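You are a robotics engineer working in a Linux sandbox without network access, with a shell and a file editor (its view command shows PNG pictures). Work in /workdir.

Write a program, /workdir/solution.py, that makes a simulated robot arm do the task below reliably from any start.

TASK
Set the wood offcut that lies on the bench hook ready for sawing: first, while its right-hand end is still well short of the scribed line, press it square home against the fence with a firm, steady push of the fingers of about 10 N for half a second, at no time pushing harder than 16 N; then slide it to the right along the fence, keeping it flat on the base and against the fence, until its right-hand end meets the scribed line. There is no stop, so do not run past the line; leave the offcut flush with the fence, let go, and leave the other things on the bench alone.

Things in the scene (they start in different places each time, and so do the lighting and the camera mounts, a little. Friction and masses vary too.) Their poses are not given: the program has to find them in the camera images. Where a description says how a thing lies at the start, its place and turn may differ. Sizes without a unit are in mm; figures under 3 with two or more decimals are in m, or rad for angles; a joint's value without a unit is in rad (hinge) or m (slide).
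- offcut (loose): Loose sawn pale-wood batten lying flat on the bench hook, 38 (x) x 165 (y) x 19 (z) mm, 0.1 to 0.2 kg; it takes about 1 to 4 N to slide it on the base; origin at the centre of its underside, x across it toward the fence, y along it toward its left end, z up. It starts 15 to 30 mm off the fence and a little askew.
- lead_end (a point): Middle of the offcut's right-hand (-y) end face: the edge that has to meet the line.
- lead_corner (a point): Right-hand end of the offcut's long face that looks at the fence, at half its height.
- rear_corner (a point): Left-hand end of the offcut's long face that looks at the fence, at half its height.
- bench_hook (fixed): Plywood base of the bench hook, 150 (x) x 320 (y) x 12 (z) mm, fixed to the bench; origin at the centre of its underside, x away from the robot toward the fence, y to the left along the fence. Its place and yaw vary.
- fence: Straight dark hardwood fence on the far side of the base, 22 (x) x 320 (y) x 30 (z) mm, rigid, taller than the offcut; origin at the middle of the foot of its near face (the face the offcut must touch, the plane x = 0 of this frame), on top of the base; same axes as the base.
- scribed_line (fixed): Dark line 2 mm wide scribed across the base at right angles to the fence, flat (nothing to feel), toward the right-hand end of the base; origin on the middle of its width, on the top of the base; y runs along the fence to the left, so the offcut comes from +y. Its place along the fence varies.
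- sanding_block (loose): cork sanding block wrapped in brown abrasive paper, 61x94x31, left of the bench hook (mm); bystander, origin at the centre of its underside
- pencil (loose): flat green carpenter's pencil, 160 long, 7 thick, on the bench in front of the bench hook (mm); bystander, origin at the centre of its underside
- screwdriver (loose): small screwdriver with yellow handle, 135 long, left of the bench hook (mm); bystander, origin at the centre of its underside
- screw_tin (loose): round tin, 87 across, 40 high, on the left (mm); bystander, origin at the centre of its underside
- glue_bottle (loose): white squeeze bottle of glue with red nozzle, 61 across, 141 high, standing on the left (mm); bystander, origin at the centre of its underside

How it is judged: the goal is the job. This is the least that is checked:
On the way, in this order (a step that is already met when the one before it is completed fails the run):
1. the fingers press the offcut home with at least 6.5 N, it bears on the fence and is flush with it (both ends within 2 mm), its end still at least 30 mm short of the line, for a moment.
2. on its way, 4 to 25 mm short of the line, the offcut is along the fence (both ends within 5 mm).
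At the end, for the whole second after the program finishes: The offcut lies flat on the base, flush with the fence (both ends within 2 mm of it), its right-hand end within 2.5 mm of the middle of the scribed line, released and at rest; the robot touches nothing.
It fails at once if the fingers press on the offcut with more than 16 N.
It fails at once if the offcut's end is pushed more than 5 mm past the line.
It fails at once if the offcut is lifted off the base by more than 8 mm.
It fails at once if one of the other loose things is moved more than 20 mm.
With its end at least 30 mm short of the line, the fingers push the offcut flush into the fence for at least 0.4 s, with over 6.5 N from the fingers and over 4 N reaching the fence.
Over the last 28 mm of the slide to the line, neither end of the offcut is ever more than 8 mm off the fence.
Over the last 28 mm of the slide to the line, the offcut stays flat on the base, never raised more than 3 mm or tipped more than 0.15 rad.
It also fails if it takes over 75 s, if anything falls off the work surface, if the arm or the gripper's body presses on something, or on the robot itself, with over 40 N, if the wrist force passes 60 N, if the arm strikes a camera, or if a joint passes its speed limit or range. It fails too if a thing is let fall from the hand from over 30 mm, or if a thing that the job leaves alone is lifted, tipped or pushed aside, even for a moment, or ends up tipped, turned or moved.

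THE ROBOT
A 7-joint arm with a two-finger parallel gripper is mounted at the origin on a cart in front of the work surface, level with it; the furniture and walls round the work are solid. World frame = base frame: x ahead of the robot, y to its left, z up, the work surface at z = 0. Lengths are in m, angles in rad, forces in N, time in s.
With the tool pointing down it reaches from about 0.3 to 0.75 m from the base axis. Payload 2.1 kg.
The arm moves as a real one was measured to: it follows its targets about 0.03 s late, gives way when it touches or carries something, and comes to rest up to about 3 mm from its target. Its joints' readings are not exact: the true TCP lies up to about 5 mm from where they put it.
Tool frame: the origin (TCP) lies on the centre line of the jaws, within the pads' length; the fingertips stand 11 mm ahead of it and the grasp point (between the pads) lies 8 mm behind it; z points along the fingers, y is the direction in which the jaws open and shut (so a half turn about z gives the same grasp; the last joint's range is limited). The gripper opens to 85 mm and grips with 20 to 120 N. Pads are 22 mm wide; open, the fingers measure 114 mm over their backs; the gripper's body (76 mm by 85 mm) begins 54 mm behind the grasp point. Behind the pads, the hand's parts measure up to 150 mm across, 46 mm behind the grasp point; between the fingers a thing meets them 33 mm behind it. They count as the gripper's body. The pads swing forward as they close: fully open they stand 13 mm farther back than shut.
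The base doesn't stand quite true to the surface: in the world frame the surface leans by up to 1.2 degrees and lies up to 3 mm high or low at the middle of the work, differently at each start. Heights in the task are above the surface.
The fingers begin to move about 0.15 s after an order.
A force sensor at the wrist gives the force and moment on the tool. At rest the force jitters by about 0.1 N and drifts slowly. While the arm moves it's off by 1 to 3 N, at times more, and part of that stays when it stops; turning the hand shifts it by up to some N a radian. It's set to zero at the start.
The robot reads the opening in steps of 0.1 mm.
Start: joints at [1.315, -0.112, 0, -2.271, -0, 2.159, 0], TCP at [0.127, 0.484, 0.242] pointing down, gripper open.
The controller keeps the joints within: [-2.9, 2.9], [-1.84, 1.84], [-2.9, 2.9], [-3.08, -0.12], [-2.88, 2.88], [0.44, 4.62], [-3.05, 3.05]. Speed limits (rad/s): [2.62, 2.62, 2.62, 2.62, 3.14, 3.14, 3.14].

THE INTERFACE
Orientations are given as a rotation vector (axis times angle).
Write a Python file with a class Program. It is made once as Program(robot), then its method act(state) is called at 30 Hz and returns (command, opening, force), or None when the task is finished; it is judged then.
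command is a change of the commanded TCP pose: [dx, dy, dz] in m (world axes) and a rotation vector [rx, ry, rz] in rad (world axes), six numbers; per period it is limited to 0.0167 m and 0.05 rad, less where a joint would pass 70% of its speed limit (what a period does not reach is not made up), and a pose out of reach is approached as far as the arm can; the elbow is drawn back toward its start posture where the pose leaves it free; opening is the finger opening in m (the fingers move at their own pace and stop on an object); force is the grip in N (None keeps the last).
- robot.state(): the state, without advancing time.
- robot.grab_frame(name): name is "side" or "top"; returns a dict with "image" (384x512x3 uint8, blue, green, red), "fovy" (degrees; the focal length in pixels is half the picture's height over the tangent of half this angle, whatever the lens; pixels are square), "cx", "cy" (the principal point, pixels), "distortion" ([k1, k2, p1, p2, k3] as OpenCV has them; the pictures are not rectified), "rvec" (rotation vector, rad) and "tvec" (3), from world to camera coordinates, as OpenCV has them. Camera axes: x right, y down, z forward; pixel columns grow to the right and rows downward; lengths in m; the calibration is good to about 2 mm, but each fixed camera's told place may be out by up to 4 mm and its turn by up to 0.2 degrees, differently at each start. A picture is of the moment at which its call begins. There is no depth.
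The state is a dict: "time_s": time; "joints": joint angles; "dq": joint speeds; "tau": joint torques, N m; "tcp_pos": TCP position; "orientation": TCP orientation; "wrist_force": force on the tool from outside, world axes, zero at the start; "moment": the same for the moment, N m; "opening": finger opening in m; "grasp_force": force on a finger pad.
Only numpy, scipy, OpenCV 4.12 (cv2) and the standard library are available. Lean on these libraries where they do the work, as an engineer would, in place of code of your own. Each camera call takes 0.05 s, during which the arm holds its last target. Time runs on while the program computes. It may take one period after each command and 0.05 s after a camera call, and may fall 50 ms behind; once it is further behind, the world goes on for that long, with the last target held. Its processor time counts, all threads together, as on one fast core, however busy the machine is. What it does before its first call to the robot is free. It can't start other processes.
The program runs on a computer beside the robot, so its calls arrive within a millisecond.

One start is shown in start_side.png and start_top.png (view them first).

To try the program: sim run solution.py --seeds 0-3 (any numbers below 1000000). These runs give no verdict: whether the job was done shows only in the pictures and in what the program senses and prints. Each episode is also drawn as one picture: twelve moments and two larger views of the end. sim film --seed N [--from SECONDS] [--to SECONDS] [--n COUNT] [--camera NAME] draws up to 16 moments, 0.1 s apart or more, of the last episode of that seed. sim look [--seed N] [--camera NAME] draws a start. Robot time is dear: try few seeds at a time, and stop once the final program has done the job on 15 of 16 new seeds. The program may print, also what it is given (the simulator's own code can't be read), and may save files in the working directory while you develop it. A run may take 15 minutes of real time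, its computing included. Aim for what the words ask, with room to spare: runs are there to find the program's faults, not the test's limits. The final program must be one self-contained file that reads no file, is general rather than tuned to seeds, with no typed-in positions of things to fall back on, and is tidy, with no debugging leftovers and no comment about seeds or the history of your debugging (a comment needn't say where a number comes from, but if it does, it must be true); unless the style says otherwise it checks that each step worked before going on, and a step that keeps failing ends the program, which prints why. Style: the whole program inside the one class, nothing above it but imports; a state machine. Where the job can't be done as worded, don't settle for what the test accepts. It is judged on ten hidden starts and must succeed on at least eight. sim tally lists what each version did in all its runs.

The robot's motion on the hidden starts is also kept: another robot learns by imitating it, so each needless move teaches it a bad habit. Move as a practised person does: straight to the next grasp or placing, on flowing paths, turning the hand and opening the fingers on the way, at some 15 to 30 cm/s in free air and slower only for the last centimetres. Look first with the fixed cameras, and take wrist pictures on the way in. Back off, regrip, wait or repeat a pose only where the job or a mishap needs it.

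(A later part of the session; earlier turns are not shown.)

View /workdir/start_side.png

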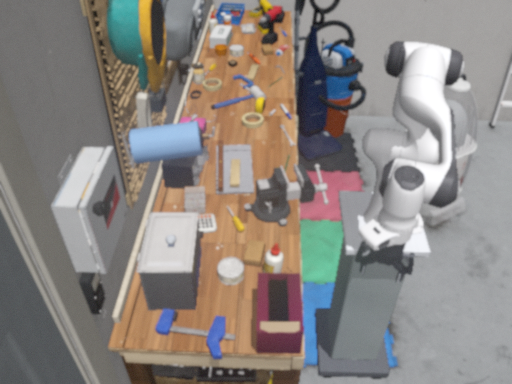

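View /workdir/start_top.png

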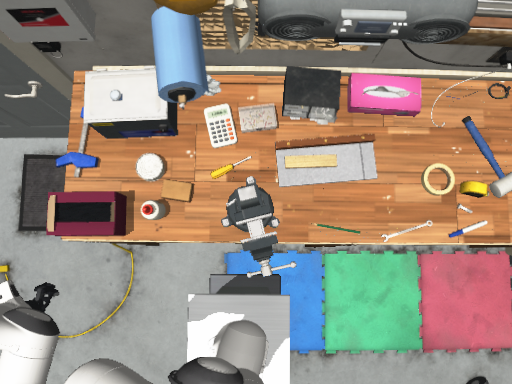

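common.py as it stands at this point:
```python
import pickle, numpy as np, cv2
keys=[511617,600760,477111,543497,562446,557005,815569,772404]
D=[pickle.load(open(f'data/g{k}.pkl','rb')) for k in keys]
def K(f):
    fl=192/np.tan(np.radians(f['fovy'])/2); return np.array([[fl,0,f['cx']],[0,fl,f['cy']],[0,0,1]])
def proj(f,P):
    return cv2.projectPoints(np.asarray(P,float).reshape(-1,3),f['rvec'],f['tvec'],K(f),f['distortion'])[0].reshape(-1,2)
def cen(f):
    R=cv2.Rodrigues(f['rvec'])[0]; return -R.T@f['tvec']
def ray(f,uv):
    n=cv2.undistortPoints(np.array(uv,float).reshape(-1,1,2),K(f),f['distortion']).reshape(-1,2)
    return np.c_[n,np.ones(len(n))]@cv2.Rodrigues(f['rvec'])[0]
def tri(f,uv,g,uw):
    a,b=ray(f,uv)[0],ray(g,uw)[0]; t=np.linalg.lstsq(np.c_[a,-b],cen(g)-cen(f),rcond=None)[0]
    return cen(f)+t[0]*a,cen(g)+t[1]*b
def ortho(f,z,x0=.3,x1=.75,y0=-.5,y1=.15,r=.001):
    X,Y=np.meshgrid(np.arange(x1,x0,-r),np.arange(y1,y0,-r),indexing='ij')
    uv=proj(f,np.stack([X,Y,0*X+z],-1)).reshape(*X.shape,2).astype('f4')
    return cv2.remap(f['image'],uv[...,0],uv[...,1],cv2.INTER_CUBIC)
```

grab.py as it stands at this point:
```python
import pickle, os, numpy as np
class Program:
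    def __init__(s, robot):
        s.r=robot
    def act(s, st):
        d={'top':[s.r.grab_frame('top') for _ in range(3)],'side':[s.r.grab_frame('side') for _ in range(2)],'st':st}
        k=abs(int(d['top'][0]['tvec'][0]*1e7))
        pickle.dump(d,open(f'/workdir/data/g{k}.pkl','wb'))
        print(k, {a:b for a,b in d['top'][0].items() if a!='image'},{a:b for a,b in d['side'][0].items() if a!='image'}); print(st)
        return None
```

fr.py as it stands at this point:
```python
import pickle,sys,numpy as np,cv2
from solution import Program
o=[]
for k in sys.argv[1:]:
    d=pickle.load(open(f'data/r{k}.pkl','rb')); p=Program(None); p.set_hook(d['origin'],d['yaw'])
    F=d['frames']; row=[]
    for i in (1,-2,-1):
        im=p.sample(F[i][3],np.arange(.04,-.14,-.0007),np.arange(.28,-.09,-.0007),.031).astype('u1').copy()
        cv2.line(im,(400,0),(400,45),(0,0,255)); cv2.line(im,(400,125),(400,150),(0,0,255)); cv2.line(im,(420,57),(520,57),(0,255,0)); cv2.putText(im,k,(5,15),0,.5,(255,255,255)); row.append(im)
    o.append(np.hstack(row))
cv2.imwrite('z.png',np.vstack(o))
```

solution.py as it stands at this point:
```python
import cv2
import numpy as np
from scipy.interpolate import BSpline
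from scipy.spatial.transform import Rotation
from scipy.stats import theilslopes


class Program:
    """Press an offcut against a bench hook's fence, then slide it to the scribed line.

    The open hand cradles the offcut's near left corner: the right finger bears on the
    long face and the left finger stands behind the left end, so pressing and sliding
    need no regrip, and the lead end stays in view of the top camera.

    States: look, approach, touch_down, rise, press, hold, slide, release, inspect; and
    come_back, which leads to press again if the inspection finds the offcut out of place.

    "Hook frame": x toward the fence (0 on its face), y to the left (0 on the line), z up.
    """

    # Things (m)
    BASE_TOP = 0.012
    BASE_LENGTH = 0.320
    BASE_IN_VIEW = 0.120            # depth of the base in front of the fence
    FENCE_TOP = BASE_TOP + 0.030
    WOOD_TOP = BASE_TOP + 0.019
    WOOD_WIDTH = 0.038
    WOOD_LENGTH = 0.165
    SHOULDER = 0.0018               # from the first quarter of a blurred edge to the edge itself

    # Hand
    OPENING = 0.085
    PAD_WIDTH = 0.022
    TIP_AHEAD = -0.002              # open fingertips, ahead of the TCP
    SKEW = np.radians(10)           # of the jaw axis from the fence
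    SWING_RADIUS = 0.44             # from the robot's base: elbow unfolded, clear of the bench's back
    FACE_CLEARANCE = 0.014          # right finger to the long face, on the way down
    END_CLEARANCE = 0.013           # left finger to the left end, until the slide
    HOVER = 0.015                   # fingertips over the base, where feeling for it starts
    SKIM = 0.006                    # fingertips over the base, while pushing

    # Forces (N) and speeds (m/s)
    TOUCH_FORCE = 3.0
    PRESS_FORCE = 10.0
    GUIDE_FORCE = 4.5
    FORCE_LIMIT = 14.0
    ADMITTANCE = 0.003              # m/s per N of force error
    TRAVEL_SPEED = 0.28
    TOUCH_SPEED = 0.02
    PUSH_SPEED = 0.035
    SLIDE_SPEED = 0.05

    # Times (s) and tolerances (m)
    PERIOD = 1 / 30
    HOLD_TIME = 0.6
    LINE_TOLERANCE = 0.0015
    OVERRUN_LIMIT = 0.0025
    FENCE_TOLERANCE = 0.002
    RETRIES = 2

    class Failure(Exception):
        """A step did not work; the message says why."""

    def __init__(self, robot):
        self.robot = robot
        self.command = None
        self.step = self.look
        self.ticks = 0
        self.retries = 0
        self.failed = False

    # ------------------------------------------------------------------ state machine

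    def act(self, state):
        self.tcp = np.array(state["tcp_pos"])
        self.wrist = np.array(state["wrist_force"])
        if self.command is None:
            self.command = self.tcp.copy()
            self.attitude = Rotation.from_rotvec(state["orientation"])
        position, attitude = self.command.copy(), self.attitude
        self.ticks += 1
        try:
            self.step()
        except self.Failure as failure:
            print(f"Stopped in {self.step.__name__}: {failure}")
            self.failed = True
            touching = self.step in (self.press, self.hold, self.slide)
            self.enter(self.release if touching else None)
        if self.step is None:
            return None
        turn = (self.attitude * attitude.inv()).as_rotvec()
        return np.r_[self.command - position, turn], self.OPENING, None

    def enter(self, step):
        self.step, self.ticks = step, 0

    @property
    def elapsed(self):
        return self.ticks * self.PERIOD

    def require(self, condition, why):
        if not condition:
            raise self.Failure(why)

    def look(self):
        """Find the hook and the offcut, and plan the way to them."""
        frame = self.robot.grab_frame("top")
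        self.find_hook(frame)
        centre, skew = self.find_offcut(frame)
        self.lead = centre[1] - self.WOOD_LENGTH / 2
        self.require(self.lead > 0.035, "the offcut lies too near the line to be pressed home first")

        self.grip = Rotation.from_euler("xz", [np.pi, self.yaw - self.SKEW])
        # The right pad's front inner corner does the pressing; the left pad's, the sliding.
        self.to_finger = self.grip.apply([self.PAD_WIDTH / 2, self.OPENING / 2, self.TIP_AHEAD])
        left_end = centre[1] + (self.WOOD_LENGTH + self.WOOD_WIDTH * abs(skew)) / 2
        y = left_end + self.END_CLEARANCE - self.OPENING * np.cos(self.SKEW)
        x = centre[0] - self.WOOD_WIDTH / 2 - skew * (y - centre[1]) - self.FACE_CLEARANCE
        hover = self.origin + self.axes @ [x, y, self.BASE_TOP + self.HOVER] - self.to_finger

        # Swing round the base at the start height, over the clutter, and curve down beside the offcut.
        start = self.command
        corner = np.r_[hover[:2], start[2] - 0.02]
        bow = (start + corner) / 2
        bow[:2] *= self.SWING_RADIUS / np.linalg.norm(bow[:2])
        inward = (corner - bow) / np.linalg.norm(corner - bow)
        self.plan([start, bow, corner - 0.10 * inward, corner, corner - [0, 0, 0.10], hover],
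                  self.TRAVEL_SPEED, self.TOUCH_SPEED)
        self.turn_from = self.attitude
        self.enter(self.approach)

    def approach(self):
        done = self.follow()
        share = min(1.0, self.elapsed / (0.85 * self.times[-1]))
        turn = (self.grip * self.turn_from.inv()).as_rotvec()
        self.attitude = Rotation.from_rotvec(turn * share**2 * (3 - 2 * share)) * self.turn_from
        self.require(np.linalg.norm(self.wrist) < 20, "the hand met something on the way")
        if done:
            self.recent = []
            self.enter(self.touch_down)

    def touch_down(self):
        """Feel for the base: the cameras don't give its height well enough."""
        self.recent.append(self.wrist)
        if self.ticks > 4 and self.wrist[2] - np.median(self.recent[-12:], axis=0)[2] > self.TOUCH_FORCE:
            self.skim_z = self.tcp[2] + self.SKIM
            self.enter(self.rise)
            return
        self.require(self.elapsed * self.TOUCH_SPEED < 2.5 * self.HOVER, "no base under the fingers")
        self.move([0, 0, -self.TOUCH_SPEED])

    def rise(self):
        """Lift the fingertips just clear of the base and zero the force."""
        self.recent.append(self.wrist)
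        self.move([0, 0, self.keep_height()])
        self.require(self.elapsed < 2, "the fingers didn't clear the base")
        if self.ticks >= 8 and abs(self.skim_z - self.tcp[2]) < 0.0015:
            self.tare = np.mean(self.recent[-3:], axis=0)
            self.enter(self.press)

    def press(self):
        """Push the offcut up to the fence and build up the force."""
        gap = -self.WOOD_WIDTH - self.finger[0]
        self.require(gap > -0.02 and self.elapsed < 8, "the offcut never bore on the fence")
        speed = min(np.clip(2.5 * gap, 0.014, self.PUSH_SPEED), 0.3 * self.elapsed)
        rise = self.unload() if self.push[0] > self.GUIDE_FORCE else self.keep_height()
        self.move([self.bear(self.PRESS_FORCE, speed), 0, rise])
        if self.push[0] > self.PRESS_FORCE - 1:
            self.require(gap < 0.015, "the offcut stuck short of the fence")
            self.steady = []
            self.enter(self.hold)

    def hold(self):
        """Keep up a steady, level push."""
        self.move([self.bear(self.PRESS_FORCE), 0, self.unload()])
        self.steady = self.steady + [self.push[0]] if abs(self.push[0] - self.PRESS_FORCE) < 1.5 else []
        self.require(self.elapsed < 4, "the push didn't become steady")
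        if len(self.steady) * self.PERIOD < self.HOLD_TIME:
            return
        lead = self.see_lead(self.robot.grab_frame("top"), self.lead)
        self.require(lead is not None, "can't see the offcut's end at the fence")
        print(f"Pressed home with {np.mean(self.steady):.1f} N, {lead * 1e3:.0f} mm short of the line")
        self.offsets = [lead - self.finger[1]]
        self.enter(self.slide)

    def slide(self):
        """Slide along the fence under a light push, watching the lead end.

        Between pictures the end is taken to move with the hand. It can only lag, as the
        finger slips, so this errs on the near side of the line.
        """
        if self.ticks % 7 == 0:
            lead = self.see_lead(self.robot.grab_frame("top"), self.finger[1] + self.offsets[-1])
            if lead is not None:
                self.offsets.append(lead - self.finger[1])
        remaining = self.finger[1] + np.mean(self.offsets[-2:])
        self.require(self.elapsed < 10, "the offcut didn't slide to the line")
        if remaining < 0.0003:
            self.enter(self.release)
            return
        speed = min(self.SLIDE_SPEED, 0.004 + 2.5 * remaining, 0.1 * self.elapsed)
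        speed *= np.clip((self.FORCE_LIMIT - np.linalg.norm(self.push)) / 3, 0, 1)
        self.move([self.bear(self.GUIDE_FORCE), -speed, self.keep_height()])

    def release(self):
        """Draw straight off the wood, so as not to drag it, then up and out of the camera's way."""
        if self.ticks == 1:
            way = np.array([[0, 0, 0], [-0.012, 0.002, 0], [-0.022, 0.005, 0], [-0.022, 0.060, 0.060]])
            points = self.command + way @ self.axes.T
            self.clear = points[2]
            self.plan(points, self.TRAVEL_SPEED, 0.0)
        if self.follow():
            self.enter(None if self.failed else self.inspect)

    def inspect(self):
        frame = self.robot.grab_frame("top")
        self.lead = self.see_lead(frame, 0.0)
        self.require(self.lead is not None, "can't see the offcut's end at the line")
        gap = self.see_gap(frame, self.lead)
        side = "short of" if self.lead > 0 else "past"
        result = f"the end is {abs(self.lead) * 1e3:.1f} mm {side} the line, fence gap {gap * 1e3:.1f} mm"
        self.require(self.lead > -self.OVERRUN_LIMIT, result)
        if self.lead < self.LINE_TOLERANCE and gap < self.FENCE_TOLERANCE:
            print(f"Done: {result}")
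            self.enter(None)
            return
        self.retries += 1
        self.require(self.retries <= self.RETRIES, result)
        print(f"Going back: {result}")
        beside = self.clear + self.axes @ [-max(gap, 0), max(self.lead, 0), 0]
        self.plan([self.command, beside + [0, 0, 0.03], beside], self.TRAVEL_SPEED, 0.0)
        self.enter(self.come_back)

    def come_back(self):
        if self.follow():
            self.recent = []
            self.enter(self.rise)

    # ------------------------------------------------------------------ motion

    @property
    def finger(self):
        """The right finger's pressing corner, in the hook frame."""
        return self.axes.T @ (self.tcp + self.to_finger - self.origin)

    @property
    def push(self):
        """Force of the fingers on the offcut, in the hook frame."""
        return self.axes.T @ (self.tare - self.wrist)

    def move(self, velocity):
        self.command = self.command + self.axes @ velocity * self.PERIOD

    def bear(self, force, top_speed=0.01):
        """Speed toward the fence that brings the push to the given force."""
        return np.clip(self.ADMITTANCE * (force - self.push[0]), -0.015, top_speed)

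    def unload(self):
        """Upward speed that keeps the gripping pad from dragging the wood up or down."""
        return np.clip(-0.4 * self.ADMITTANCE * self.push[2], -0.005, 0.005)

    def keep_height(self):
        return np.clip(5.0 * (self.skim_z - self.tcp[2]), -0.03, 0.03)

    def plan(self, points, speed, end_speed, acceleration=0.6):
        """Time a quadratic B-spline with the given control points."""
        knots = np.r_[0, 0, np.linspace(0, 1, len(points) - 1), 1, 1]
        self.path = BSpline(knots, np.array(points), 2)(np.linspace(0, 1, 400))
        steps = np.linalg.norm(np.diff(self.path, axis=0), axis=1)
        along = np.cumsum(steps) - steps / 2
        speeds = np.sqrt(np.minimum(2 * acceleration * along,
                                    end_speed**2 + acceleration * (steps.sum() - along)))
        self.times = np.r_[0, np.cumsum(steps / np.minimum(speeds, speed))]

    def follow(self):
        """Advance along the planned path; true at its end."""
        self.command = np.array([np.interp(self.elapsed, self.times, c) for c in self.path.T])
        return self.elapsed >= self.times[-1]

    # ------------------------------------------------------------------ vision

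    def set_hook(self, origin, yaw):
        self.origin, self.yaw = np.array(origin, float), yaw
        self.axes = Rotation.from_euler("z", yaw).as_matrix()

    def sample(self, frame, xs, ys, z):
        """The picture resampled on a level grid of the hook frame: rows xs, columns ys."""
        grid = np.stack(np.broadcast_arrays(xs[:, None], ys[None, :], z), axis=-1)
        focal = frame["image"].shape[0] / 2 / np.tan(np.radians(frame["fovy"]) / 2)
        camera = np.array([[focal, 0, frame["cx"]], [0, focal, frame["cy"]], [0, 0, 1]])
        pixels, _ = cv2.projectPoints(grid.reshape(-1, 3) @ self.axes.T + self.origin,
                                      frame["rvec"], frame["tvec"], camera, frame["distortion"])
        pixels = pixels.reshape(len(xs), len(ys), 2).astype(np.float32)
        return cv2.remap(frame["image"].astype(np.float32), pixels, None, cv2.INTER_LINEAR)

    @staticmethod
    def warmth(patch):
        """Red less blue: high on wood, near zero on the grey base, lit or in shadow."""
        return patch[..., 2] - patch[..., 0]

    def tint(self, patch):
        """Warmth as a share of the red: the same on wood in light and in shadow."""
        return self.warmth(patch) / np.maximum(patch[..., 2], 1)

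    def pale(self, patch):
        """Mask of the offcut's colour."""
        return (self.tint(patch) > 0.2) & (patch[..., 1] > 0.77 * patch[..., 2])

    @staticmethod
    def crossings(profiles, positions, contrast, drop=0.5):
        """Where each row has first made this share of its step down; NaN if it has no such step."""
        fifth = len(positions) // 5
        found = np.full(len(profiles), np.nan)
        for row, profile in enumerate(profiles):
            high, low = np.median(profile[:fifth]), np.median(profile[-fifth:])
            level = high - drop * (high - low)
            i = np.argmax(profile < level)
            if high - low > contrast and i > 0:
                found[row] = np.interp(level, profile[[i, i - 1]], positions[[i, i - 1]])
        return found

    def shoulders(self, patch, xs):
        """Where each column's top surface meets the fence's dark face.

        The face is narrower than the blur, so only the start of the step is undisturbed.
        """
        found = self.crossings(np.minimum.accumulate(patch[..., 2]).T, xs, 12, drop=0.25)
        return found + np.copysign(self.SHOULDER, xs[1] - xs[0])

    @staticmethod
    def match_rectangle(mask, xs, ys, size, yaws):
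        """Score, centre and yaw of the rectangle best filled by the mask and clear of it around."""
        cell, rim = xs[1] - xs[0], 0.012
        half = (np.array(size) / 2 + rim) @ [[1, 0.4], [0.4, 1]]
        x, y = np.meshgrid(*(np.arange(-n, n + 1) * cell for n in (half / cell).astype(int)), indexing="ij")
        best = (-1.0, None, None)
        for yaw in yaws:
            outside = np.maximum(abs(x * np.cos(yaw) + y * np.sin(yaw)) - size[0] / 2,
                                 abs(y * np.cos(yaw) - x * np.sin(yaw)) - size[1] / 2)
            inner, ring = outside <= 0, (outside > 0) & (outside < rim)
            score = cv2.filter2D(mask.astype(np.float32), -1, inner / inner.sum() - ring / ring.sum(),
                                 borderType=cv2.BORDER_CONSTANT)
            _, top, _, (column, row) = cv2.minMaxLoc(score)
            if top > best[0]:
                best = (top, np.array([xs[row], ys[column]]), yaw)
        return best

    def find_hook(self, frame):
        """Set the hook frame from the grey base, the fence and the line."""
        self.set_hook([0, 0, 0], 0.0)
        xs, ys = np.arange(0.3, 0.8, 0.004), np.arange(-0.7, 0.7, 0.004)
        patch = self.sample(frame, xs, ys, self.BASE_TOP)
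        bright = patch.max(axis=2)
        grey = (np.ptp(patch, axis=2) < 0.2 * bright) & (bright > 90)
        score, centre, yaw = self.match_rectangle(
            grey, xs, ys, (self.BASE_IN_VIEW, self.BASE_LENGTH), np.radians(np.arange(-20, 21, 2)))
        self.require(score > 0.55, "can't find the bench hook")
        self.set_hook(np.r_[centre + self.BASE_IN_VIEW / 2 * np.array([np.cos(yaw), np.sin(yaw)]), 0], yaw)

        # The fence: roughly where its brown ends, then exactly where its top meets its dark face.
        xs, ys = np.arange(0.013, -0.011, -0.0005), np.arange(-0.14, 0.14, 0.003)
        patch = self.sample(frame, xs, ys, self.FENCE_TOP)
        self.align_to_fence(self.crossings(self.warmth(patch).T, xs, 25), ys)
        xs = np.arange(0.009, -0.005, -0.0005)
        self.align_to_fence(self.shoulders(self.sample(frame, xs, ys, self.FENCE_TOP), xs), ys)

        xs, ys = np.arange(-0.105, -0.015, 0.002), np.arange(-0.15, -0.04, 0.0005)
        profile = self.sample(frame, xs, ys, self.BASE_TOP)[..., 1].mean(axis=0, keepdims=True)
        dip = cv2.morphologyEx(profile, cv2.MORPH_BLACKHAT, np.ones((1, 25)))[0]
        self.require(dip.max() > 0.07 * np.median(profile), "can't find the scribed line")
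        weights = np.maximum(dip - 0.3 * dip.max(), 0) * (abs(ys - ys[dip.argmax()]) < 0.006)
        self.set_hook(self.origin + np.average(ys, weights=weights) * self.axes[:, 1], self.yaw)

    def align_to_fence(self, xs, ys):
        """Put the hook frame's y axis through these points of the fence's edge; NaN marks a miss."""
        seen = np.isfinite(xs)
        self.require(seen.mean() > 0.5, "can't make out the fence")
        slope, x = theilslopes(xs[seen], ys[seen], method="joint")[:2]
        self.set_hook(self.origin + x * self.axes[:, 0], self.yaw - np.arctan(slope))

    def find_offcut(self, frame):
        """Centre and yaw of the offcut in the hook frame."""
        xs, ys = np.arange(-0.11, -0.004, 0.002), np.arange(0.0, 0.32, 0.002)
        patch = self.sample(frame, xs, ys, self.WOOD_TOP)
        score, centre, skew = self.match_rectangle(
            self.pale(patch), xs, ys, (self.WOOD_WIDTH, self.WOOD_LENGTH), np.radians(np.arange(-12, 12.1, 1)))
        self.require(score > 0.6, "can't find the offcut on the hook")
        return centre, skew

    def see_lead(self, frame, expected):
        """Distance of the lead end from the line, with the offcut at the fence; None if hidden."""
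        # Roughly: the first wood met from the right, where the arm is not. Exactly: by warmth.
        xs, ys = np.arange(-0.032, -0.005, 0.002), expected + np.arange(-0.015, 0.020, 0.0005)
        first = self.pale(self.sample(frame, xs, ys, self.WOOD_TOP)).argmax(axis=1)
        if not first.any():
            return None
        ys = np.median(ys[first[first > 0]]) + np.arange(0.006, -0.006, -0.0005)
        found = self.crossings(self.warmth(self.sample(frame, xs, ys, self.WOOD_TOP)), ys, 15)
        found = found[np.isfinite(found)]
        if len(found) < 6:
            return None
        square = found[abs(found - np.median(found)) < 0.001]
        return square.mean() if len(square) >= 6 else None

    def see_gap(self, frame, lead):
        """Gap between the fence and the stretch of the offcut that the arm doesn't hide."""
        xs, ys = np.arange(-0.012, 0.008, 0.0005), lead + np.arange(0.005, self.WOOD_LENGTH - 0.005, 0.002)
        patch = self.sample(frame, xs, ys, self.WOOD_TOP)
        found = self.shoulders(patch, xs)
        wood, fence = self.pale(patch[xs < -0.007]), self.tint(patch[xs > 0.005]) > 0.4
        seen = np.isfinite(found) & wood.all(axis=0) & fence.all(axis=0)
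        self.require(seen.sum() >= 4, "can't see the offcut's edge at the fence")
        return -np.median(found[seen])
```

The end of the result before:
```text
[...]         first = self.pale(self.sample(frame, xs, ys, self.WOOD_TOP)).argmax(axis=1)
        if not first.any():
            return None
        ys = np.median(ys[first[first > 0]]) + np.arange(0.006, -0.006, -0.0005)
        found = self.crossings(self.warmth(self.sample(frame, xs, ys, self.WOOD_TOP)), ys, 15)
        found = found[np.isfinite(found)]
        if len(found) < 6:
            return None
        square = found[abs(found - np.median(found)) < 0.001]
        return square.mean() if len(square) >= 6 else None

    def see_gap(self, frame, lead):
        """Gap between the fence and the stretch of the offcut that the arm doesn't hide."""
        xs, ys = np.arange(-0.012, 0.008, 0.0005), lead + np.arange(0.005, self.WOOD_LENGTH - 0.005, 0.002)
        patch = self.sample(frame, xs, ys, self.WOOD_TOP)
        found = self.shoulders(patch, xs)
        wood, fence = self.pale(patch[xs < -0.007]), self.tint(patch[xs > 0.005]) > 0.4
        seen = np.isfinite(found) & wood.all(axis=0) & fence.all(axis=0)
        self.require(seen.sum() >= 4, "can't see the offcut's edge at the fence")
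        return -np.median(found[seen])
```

```bash
cd /workdir; python3 - <<'E'
s=open('solution.py').read()
def rep(a,b):
    global s
    assert s.count(a)==1,a
    s=s.replace(a,b)
def between(a,b,new):
    global s
    i=s.index(a); j=s.index(b,i) if b else len(s)
    s=s[:i]+new+s[j:]
between('        xs, ys = np.arange(-0.105','        self.set_hook(self.origin + np.average','''        # The line: a dark dip right across the base, which the offcut's shadow is not.
        xs, ys = np.arange(-0.110, -0.010, 0.002), np.arange(-0.147, -0.04, 0.0005)
        green = self.sample(frame, xs, ys, self.BASE_TOP)[..., 1]
        dips = cv2.morphologyEx(green, cv2.MORPH_BLACKHAT, np.ones((1, 25)))
        across = np.median(dips, axis=0)
        self.require(across.max() > 0.07 * np.median(green), "can't find the scribed line")
        dip = dips.mean(axis=0) * (abs(ys - ys[across.argmax()]) < 0.006)
        weights = np.maximum(dip - 0.3 * dip.max(), 0)
''')
rep("# Swing round the base at the start height, over the clutter, and curve down beside the offcut.","# Swing round at the start height, over the clutter, and curve down beside the offcut.")
rep("# Things (m)","# Things and pictures (m)")
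rep("        rise = self.unload()","        upward = self.unload()"); rep("speed), 0, rise])","speed), 0, upward])")
rep('''        self.set_hook(np.r_[centre + self.BASE_IN_VIEW / 2 * np.array([np.cos(yaw), np.sin(yaw)]), 0], yaw)
''','''        forward = np.array([np.cos(yaw), np.sin(yaw)])
        self.set_hook(np.r_[centre + self.BASE_IN_VIEW / 2 * forward, 0], yaw)
''')
rep('''        score, centre, skew = self.match_rectangle(
            self.pale(patch), xs, ys, (self.WOOD_WIDTH, self.WOOD_LENGTH), np.radians(np.arange(-12, 12.1, 1)))''','''        score, centre, skew = self.match_rectangle(
            self.pale(patch), xs, ys, (self.WOOD_WIDTH, self.WOOD_LENGTH), np.radians(np.arange(-12, 13)))''')
open('solution.py','w').write(s)
E
python3 - <<'E'
import sys; sys.path.insert(0,'/workdir')
from common import *
from solution import Program
np.set_printoptions(precision=1,suppress=True,linewidth=200)
for d in D:
    f=d['top'][0]; p=Program(None); p.find_hook(f); c0,_=p.find_offcut(f); o=p.origin; e=[]
    for g in ([.65]*3,[1.15]*3,[.93,1,1.05],[1.07,1,.94]):
        h=dict(f,image=np.clip(f['image']*np.array(g)+np.random.randn(384,512,3)*2,0,255).astype('u1'))
        try: p.find_hook(h); c,_=p.find_offcut(h); e.append((1e3*np.r_[(p.axes.T@(p.origin-o))[:2],c-c0]))
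        except p.Failure as x: e.append(str(x))
    print(o*1e3,*e)
E
sim run solution.py --seeds 100-107
```

```text
[ 571. -379.    0.] [ 0.1 -0.   0.   0. ] [-0.1 -0.   0.   0. ] [0. 0. 0. 0.] [-0.  0.  0. -2.]
[ 614.6 -372.2    0. ] [-0.2 -0.   0.   0. ] [0. 0. 0. 0.] can't make out the fence [-0. -0.  0.  0.]
[ 638.7 -388.9    0. ] [0.1 0.1 0.  0. ] [-0.1  0.   0.   0. ] can't make out the fence [0.1 0.1 0.  0. ]
[ 610.6 -406.4    0. ] [-0.1 -0.   0.   0. ] [-0.1 -0.   0.   0. ] [-0.   0.1  0.   0. ] [-0.1 -0.   0.   0. ]
[ 553.7 -508.1    0. ] [0. 0. 0. 0.] [ 0. -0.  0.  0.] [-0. -0.  0.  0.] [-0. -0.  0.  0.]
[ 528.6 -438.     0. ] [-0.2  0.   0.   0. ] [0. 0. 0. 0.] [-0. -0.  0.  0.] [0.  0.1 0.  0. ]
[ 540.2 -433.5    0. ] [0. 0. 2. 0.] [-0. -0.  0.  0.] [-0. -0.  0. -2.] [0.1 0.1 0.  0. ]
[ 541.9 -413.5    0. ] [-0.2 -0.   0.   0. ] [0.1 0.  0.  0. ] [ 0. -0.  0.  0.] [-0.1 -0.   0.   2. ]
seed 100: ran (13.56 s, 0.07 s of it while the program computed)
  peaks (forces smoothed over 0.04 s; joint_speed as a share of its limit): {'wrist_N': 10.1, 'joint_speed': 0.26}
  printed:
    Pressed home with 9.6 N, 80 mm short of the line
    Done: the end is 0.1 mm past the line, fence gap 0.4 mm
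seed 101: ran (13.8 s, 0.08 s of it while the program computed)
  peaks (forces smoothed over 0.04 s; joint_speed as a share of its limit): {'wrist_N': 9.51, 'joint_speed': 0.27}
  printed:
    Pressed home with 9.5 N, 74 mm short of the line
    Done: the end is 0.3 mm past the line, fence gap -0.4 mm
seed 102: ran (13.86 s, 0.09 s of it while the program computed)
  peaks (forces smoothed over 0.04 s; joint_speed as a share of its limit): {'wrist_N': 10.46, 'joint_speed': 0.28}
  printed:
    Pressed home with 9.5 N, 94 mm short of the line
    Done: the end is 0.1 mm past the line, fence gap 1.7 mm
seed 103: ran (14.29 s, 0.07 s of it while the program computed)
  peaks (forces smoothed over 0.04 s; joint_speed as a share of its limit): {'wrist_N': 10.03, 'joint_speed': 0.28}
  printed:
    Pressed home with 9.6 N, 100 mm short of the line
    Done: the end is 0.1 mm past the line, fence gap -0.3 mm
seed 104: ran (14.11 s, 0.06 s of it while the program computed)
  peaks (forces smoothed over 0.04 s; joint_speed as a share of its limit): {'wrist_N': 9.62, 'joint_speed': 0.28}
  printed:
    Pressed home with 9.6 N, 74 mm short of the line
    Done: the end is 0.2 mm past the line, fence gap 0.1 mm
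seed 105: ran (1.35 s)
  peaks (forces smoothed over 0.04 s; joint_speed as a share of its limit): {'wrist_N': 0.04, 'joint_speed': 0.0}
  printed:
    Stopped in look: can't make out the fence
seed 106: ran (14.07 s, 0.05 s of it while the program computed)
  peaks (forces smoothed over 0.04 s; joint_speed as a share of its limit): {'wrist_N': 10.38, 'joint_speed': 0.26}
  printed:
    Pressed home with 9.5 N, 78 mm short of the line
    Done: the end is 0.0 mm past the line, fence gap 0.6 mm
seed 107: ran (13.68 s, 0.08 s of it while the program computed)
  peaks (forces smoothed over 0.04 s; joint_speed as a share of its limit): {'wrist_N': 9.84, 'joint_speed': 0.28}
  printed:
    Pressed home with 9.5 N, 90 mm short of the line
    Done: the end is 0.6 mm short of the line, fence gap 1.5 mm
seed 100 drawn, picture: /workdir/pics/film_34_100.png
seed 101 drawn, picture: /workdir/pics/film_34_101.png
seed 102 drawn, picture: /workdir/pics/film_34_102.png
seed 103 drawn, picture: /workdir/pics/film_34_103.png
seed 104 drawn, picture: /workdir/pics/film_34_104.png
seed 106 drawn, picture: /workdir/pics/film_34_106.png
seed 107 drawn, picture: /workdir/pics/film_34_107.png
8 run
```

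```bash
cd /workdir; sim run grab.py --seeds 105 | grep -oE "^    [0-9]+ " ; cat solution.py wrap2.txt > dev.py; sim run dev.py --seeds 102; sim run dev.py --seeds 107; ls -t data | head -3;  python3 fr.py $(ls -t data | head -2 | tr -dc '0-9\n'); python3 - <<'E'
from common import *
import glob,os
from solution import Program
np.set_printoptions(precision=0,suppress=True,linewidth=250,formatter={'float':lambda x:'%3d'%x})
f=pickle.load(open(max(glob.glob('data/g*'),key=os.path.getmtime),'rb'))['top'][0]
p=Program(None)
oa=p.align_to_fence
def al(xs,ys):
    print('seen',np.isfinite(xs).mean(),p.origin*1e3,np.degrees(p.yaw)); a=np.median(p.sample(f,np.arange(.03,-.03,-.002),ys,.042),axis=1); print(a[:,2],a[:,2]-a[:,0],sep='\n'); oa(xs,ys)
p.align_to_fence=al
try: p.find_hook(f)
except Exception as e: print(e)
cv2.imwrite('z2.png',p.sample(f,np.arange(.05,-.15,-.0005),np.arange(.2,-.2,-.0005),.042).astype('u1'))
E
```

View /workdir/z2.png

View /workdir/z.png

```text
    276439 
seed 102: ran (15.99 s, 0.09 s of it while the program computed)
  peaks (forces smoothed over 0.04 s; joint_speed as a share of its limit): {'wrist_N': 10.46, 'joint_speed': 0.28}
  printed:
    Pressed home with 9.5 N, 94 mm short of the line
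    Done: the end is 0.1 mm past the line, fence gap 1.7 mm
    CLEAR VIEW lead -0.1, rear-165 -0.1 gaps [1.5 0.5]
    key 286629
seed 102 drawn, picture: /workdir/pics/film_36_102.png
1 run
seed 107: ran (15.82 s, 0.08 s of it while the program computed)
  peaks (forces smoothed over 0.04 s; joint_speed as a share of its limit): {'wrist_N': 9.84, 'joint_speed': 0.28}
  printed:
    Pressed home with 9.5 N, 90 mm short of the line
    Done: the end is 0.6 mm short of the line, fence gap 1.5 mm
    CLEAR VIEW lead 0.5, rear-165 1.6 gaps [1.7 1.4]
    key 492974
seed 107 drawn, picture: /workdir/pics/film_37_107.png
1 run
r492974.pkl
r286629.pkl
g276439.pkl
seen 0.0 [800 388   0] 0.0
[233 233 234 234 234 234 234 234 233 234 233 233 233 232 232 232 232 232 231 231 231 231 231 231 231 232 232 232 232 232]
[  1   1   1   1   1   2   2   2   2   2   2   2   2   2   2   0   0   0   0   0   0   0   0   1   1   2   2   2   2   2]
can't make out the fence
```

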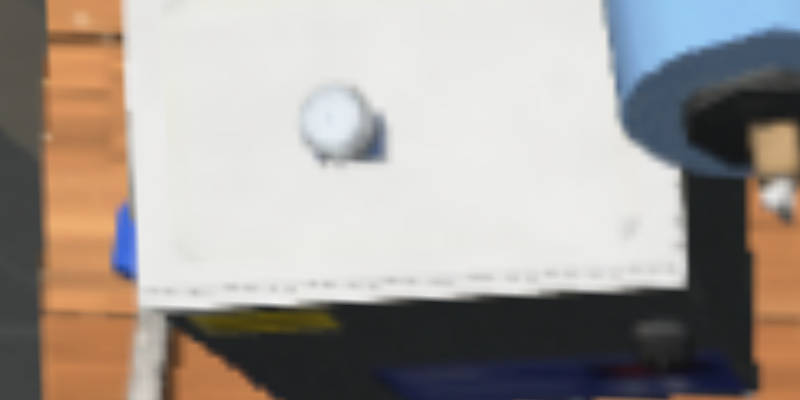

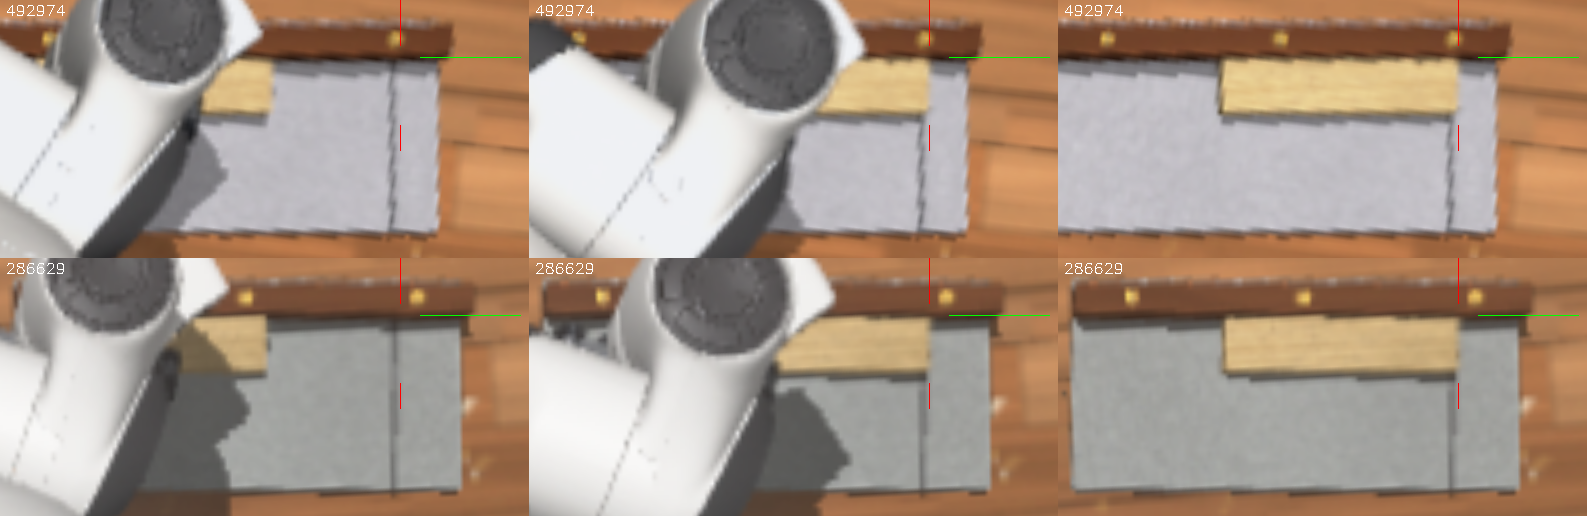

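```bash
cd /workdir; python3 - <<'E'
s=open('solution.py').read()
def rep(a,b):
    global s
    assert s.count(a)==1,a
    s=s.replace(a,b)
def between(a,b,new):
    global s
    i=s.index(a); j=s.index(b,i) if b else len(s)
    s=s[:i]+new+s[j:]
between('        bright = patch.max','        score, centre, yaw','''        not_brown = (self.tint(patch) < 0.25) | self.pale(patch)
''')
rep("            grey, xs, ys, (self.BASE_IN_VIEW, self.BASE_LENGTH), np.radians(np.arange(-20, 21, 2)))","            not_brown, xs, ys, (self.BASE_IN_VIEW, self.BASE_LENGTH), np.radians(np.arange(-20, 21, 2)))")
rep('"""Set the hook frame from the grey base, the fence and the line."""','"""Set the hook frame from the base, ringed by brown bench and fence, and from the line."""')
rep("BORDER_CONSTANT","BORDER_REPLICATE")
rep('''        lead = self.see_lead(self.robot.grab_frame("top"), self.lead)
        self.require(lead is not None, "can't see the offcut's end at the fence")
''','''        frame = self.robot.grab_frame("top")
        lead = self.see_lead(frame, self.lead)
        self.require(lead is not None, "can't see the offcut's end at the fence")
        # The fence's shadow on the wood looks like a thin gap: note how a closed joint reads.
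        self.closed_gap = max(self.see_gap(frame, lead) or 0.0, 0.0)
        self.require(self.closed_gap < 0.005, "the offcut doesn't close up to the fence")
''')
rep('''        gap = self.see_gap(frame, self.lead)
''','''        gap = self.see_gap(frame, self.lead)
        self.require(gap is not None, "can't see the offcut's edge at the fence")
        gap -= self.closed_gap
''')
rep('''        self.require(seen.sum() >= 4, "can't see the offcut's edge at the fence")
        return -np.median(found[seen])''','''        return -np.median(found[seen]) if seen.sum() >= 4 else None''')
rep('"""Gap between the fence and the stretch of the offcut that the arm doesn\'t hide."""','"""Gap between the fence and the stretch of the offcut in view; None if the arm hides it all."""')
open('solution.py','w').write(s)
E
cat > stress.py <<'E'
from common import *
import glob
from solution import Program
np.set_printoptions(precision=1,suppress=True,linewidth=200)
F=[pickle.load(open(k,'rb'))['top'][0] for k in glob.glob('data/g*')]+[pickle.load(open(f'data/r{k}.pkl','rb'))['frames'][0][3] for k in (286629,492974)]
for f in F:
    p=Program(None); sc=[]
    def mr(m,xs,ys,size,yaws):
        r=Program.match_rectangle(m,xs,ys,size,yaws); sc.append(round(r[0],2))
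        if size[0]>.1 and len(sc)==1:
            m=m&~((abs(xs[:,None]-r[1][0])<.09)&(abs(ys[None]-r[1][1])<.18)); sc.append(round(Program.match_rectangle(m,xs,ys,size,yaws)[0],2))
        return r
    p.match_rectangle=mr
    p.find_hook(f); c0,_=p.find_offcut(f); o=p.origin; e=[]
    for g in ([.65]*3,[1.2]*3,[.92,1,1.06],[1.08,1,.93]):
        h=dict(f,image=np.clip(f['image']*np.array(g)+np.random.randn(384,512,3)*2,0,255).astype('u1'))
        try: p.find_hook(h); c,_=p.find_offcut(h); e.append((1e3*np.r_[(p.axes.T@(p.origin-o))[:2],c-c0]))
        except p.Failure as x: e.append(str(x))
    print('hook/rival/offcut',sc[:3],'min',min(sc[2:]),*e)
for k in (286629,492974):
    d=pickle.load(open(f'data/r{k}.pkl','rb')); p=Program(None); p.find_hook(d['frames'][0][3])
    for _,n,t,f in d['frames'][1:-1:3]+d['frames'][-2:-1]:
        fi=p.axes.T@(t+d['to_finger']-p.origin); g=p.see_gap(f,0 if n=='inspect' else fi[1]+d['offsets'][-1]); print(k,n,fi*1e3,g and round(g*1e3,1))
E
python3 stress.py
```

```text
hook/rival/offcut [0.88, 0.5, 0.93] min 0.8 [ 0. -0.  0.  0.] [-0.   0.1  0.   0. ] [-0.1 -0.   2.   0. ] [-0.  0.  0.  0.]
hook/rival/offcut [0.8, 0.49, 0.86] min 0.71 [0.2 0.  2.  0. ] [0.2 0.  0.  0. ] [0.1 0.  0.  0. ] [0.3 0.1 0.  0. ]
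hook/rival/offcut [0.86, 0.49, 0.93] min 0.78 [-0.1 -0.   0.   0. ] [-0.  0.  0.  0.] [ 0.1 -0.   0.   0. ] [ 0. -0.  0.  2.]
hook/rival/offcut [0.83, 0.49, 0.92] min 0.74 [-0.1  0.   0.   0. ] [0. 0. 0. 0.] [ 0.1 -0.   0.   0. ] [-0. -0.  0. -2.]
hook/rival/offcut [0.84, 0.5, 0.94] min 0.74 [-0.  0.  0.  0.] [-0. -0.  0.  0.] [-0.  0.  0.  0.] [-0.1 -0.   0.   0. ]
hook/rival/offcut [0.88, 0.51, 0.86] min 0.23 [ 0.   0.1  0.  -2. ] [-0. -0.  0.  0.] can't find the offcut on the hook [-0.1 -0.   0.   0. ]
hook/rival/offcut [0.8, 0.52, 0.94] min 0.73 [-0.1 -0.1  0.   0. ] [ 0.1 -0.1 -2.   0. ] [0.1 0.  0.  0. ] [ 0. -0. -2. -2.]
hook/rival/offcut [0.82, 0.51, 0.93] min 0.69 [ 0.  -0.1  0.   0. ] [0. 0. 0. 0.] [ 0. -0.  0. -2.] [0.1 0.  0.  0. ]
hook/rival/offcut [0.83, 0.51, 0.95] min 0.64 [-0.1 -0.1  0.   0. ] [-0.1  0.   0.   0. ] [0. 0. 0. 0.] [-0.1 -0.   0.   0. ]
hook/rival/offcut [0.84, 0.48, 0.9] min 0.72 [0.  0.1 0.  0. ] [0. 0. 0. 0.] [ 0.1  0.  -2.  -2. ] [-0.  0.  0.  0.]
hook/rival/offcut [0.85, 0.53, 0.92] min 0.79 [-0.1 -0.   0.   0. ] [ 0. -0.  0.  0.] [-0. -0.  0. -2.] [-0. -0.  0.  0.]
286629 hold [-42.7 190.5  12.8] 0.1
286629 slide [-43.  172.9  12.6] 1.2
286629 slide [-42.7 137.4  12.4] 0.7
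286629 slide [-42.5 105.   12.4] 2.1
286629 inspect [-58.7 155.1  75. ] 1.9
286629 inspect [-58.7 155.1  75. ] 1.9
492974 hold [-38.7 186.4  17.5] 1.8
492974 slide [-39.  167.6  17.4] None
492974 slide [-38.8 132.6  17.4] None
492974 slide [-38.7 102.9  17.4] None
492974 inspect [-56.7 156.   76.7] 1.4
492974 inspect [-56.7 156.   76.7] 1.4
```

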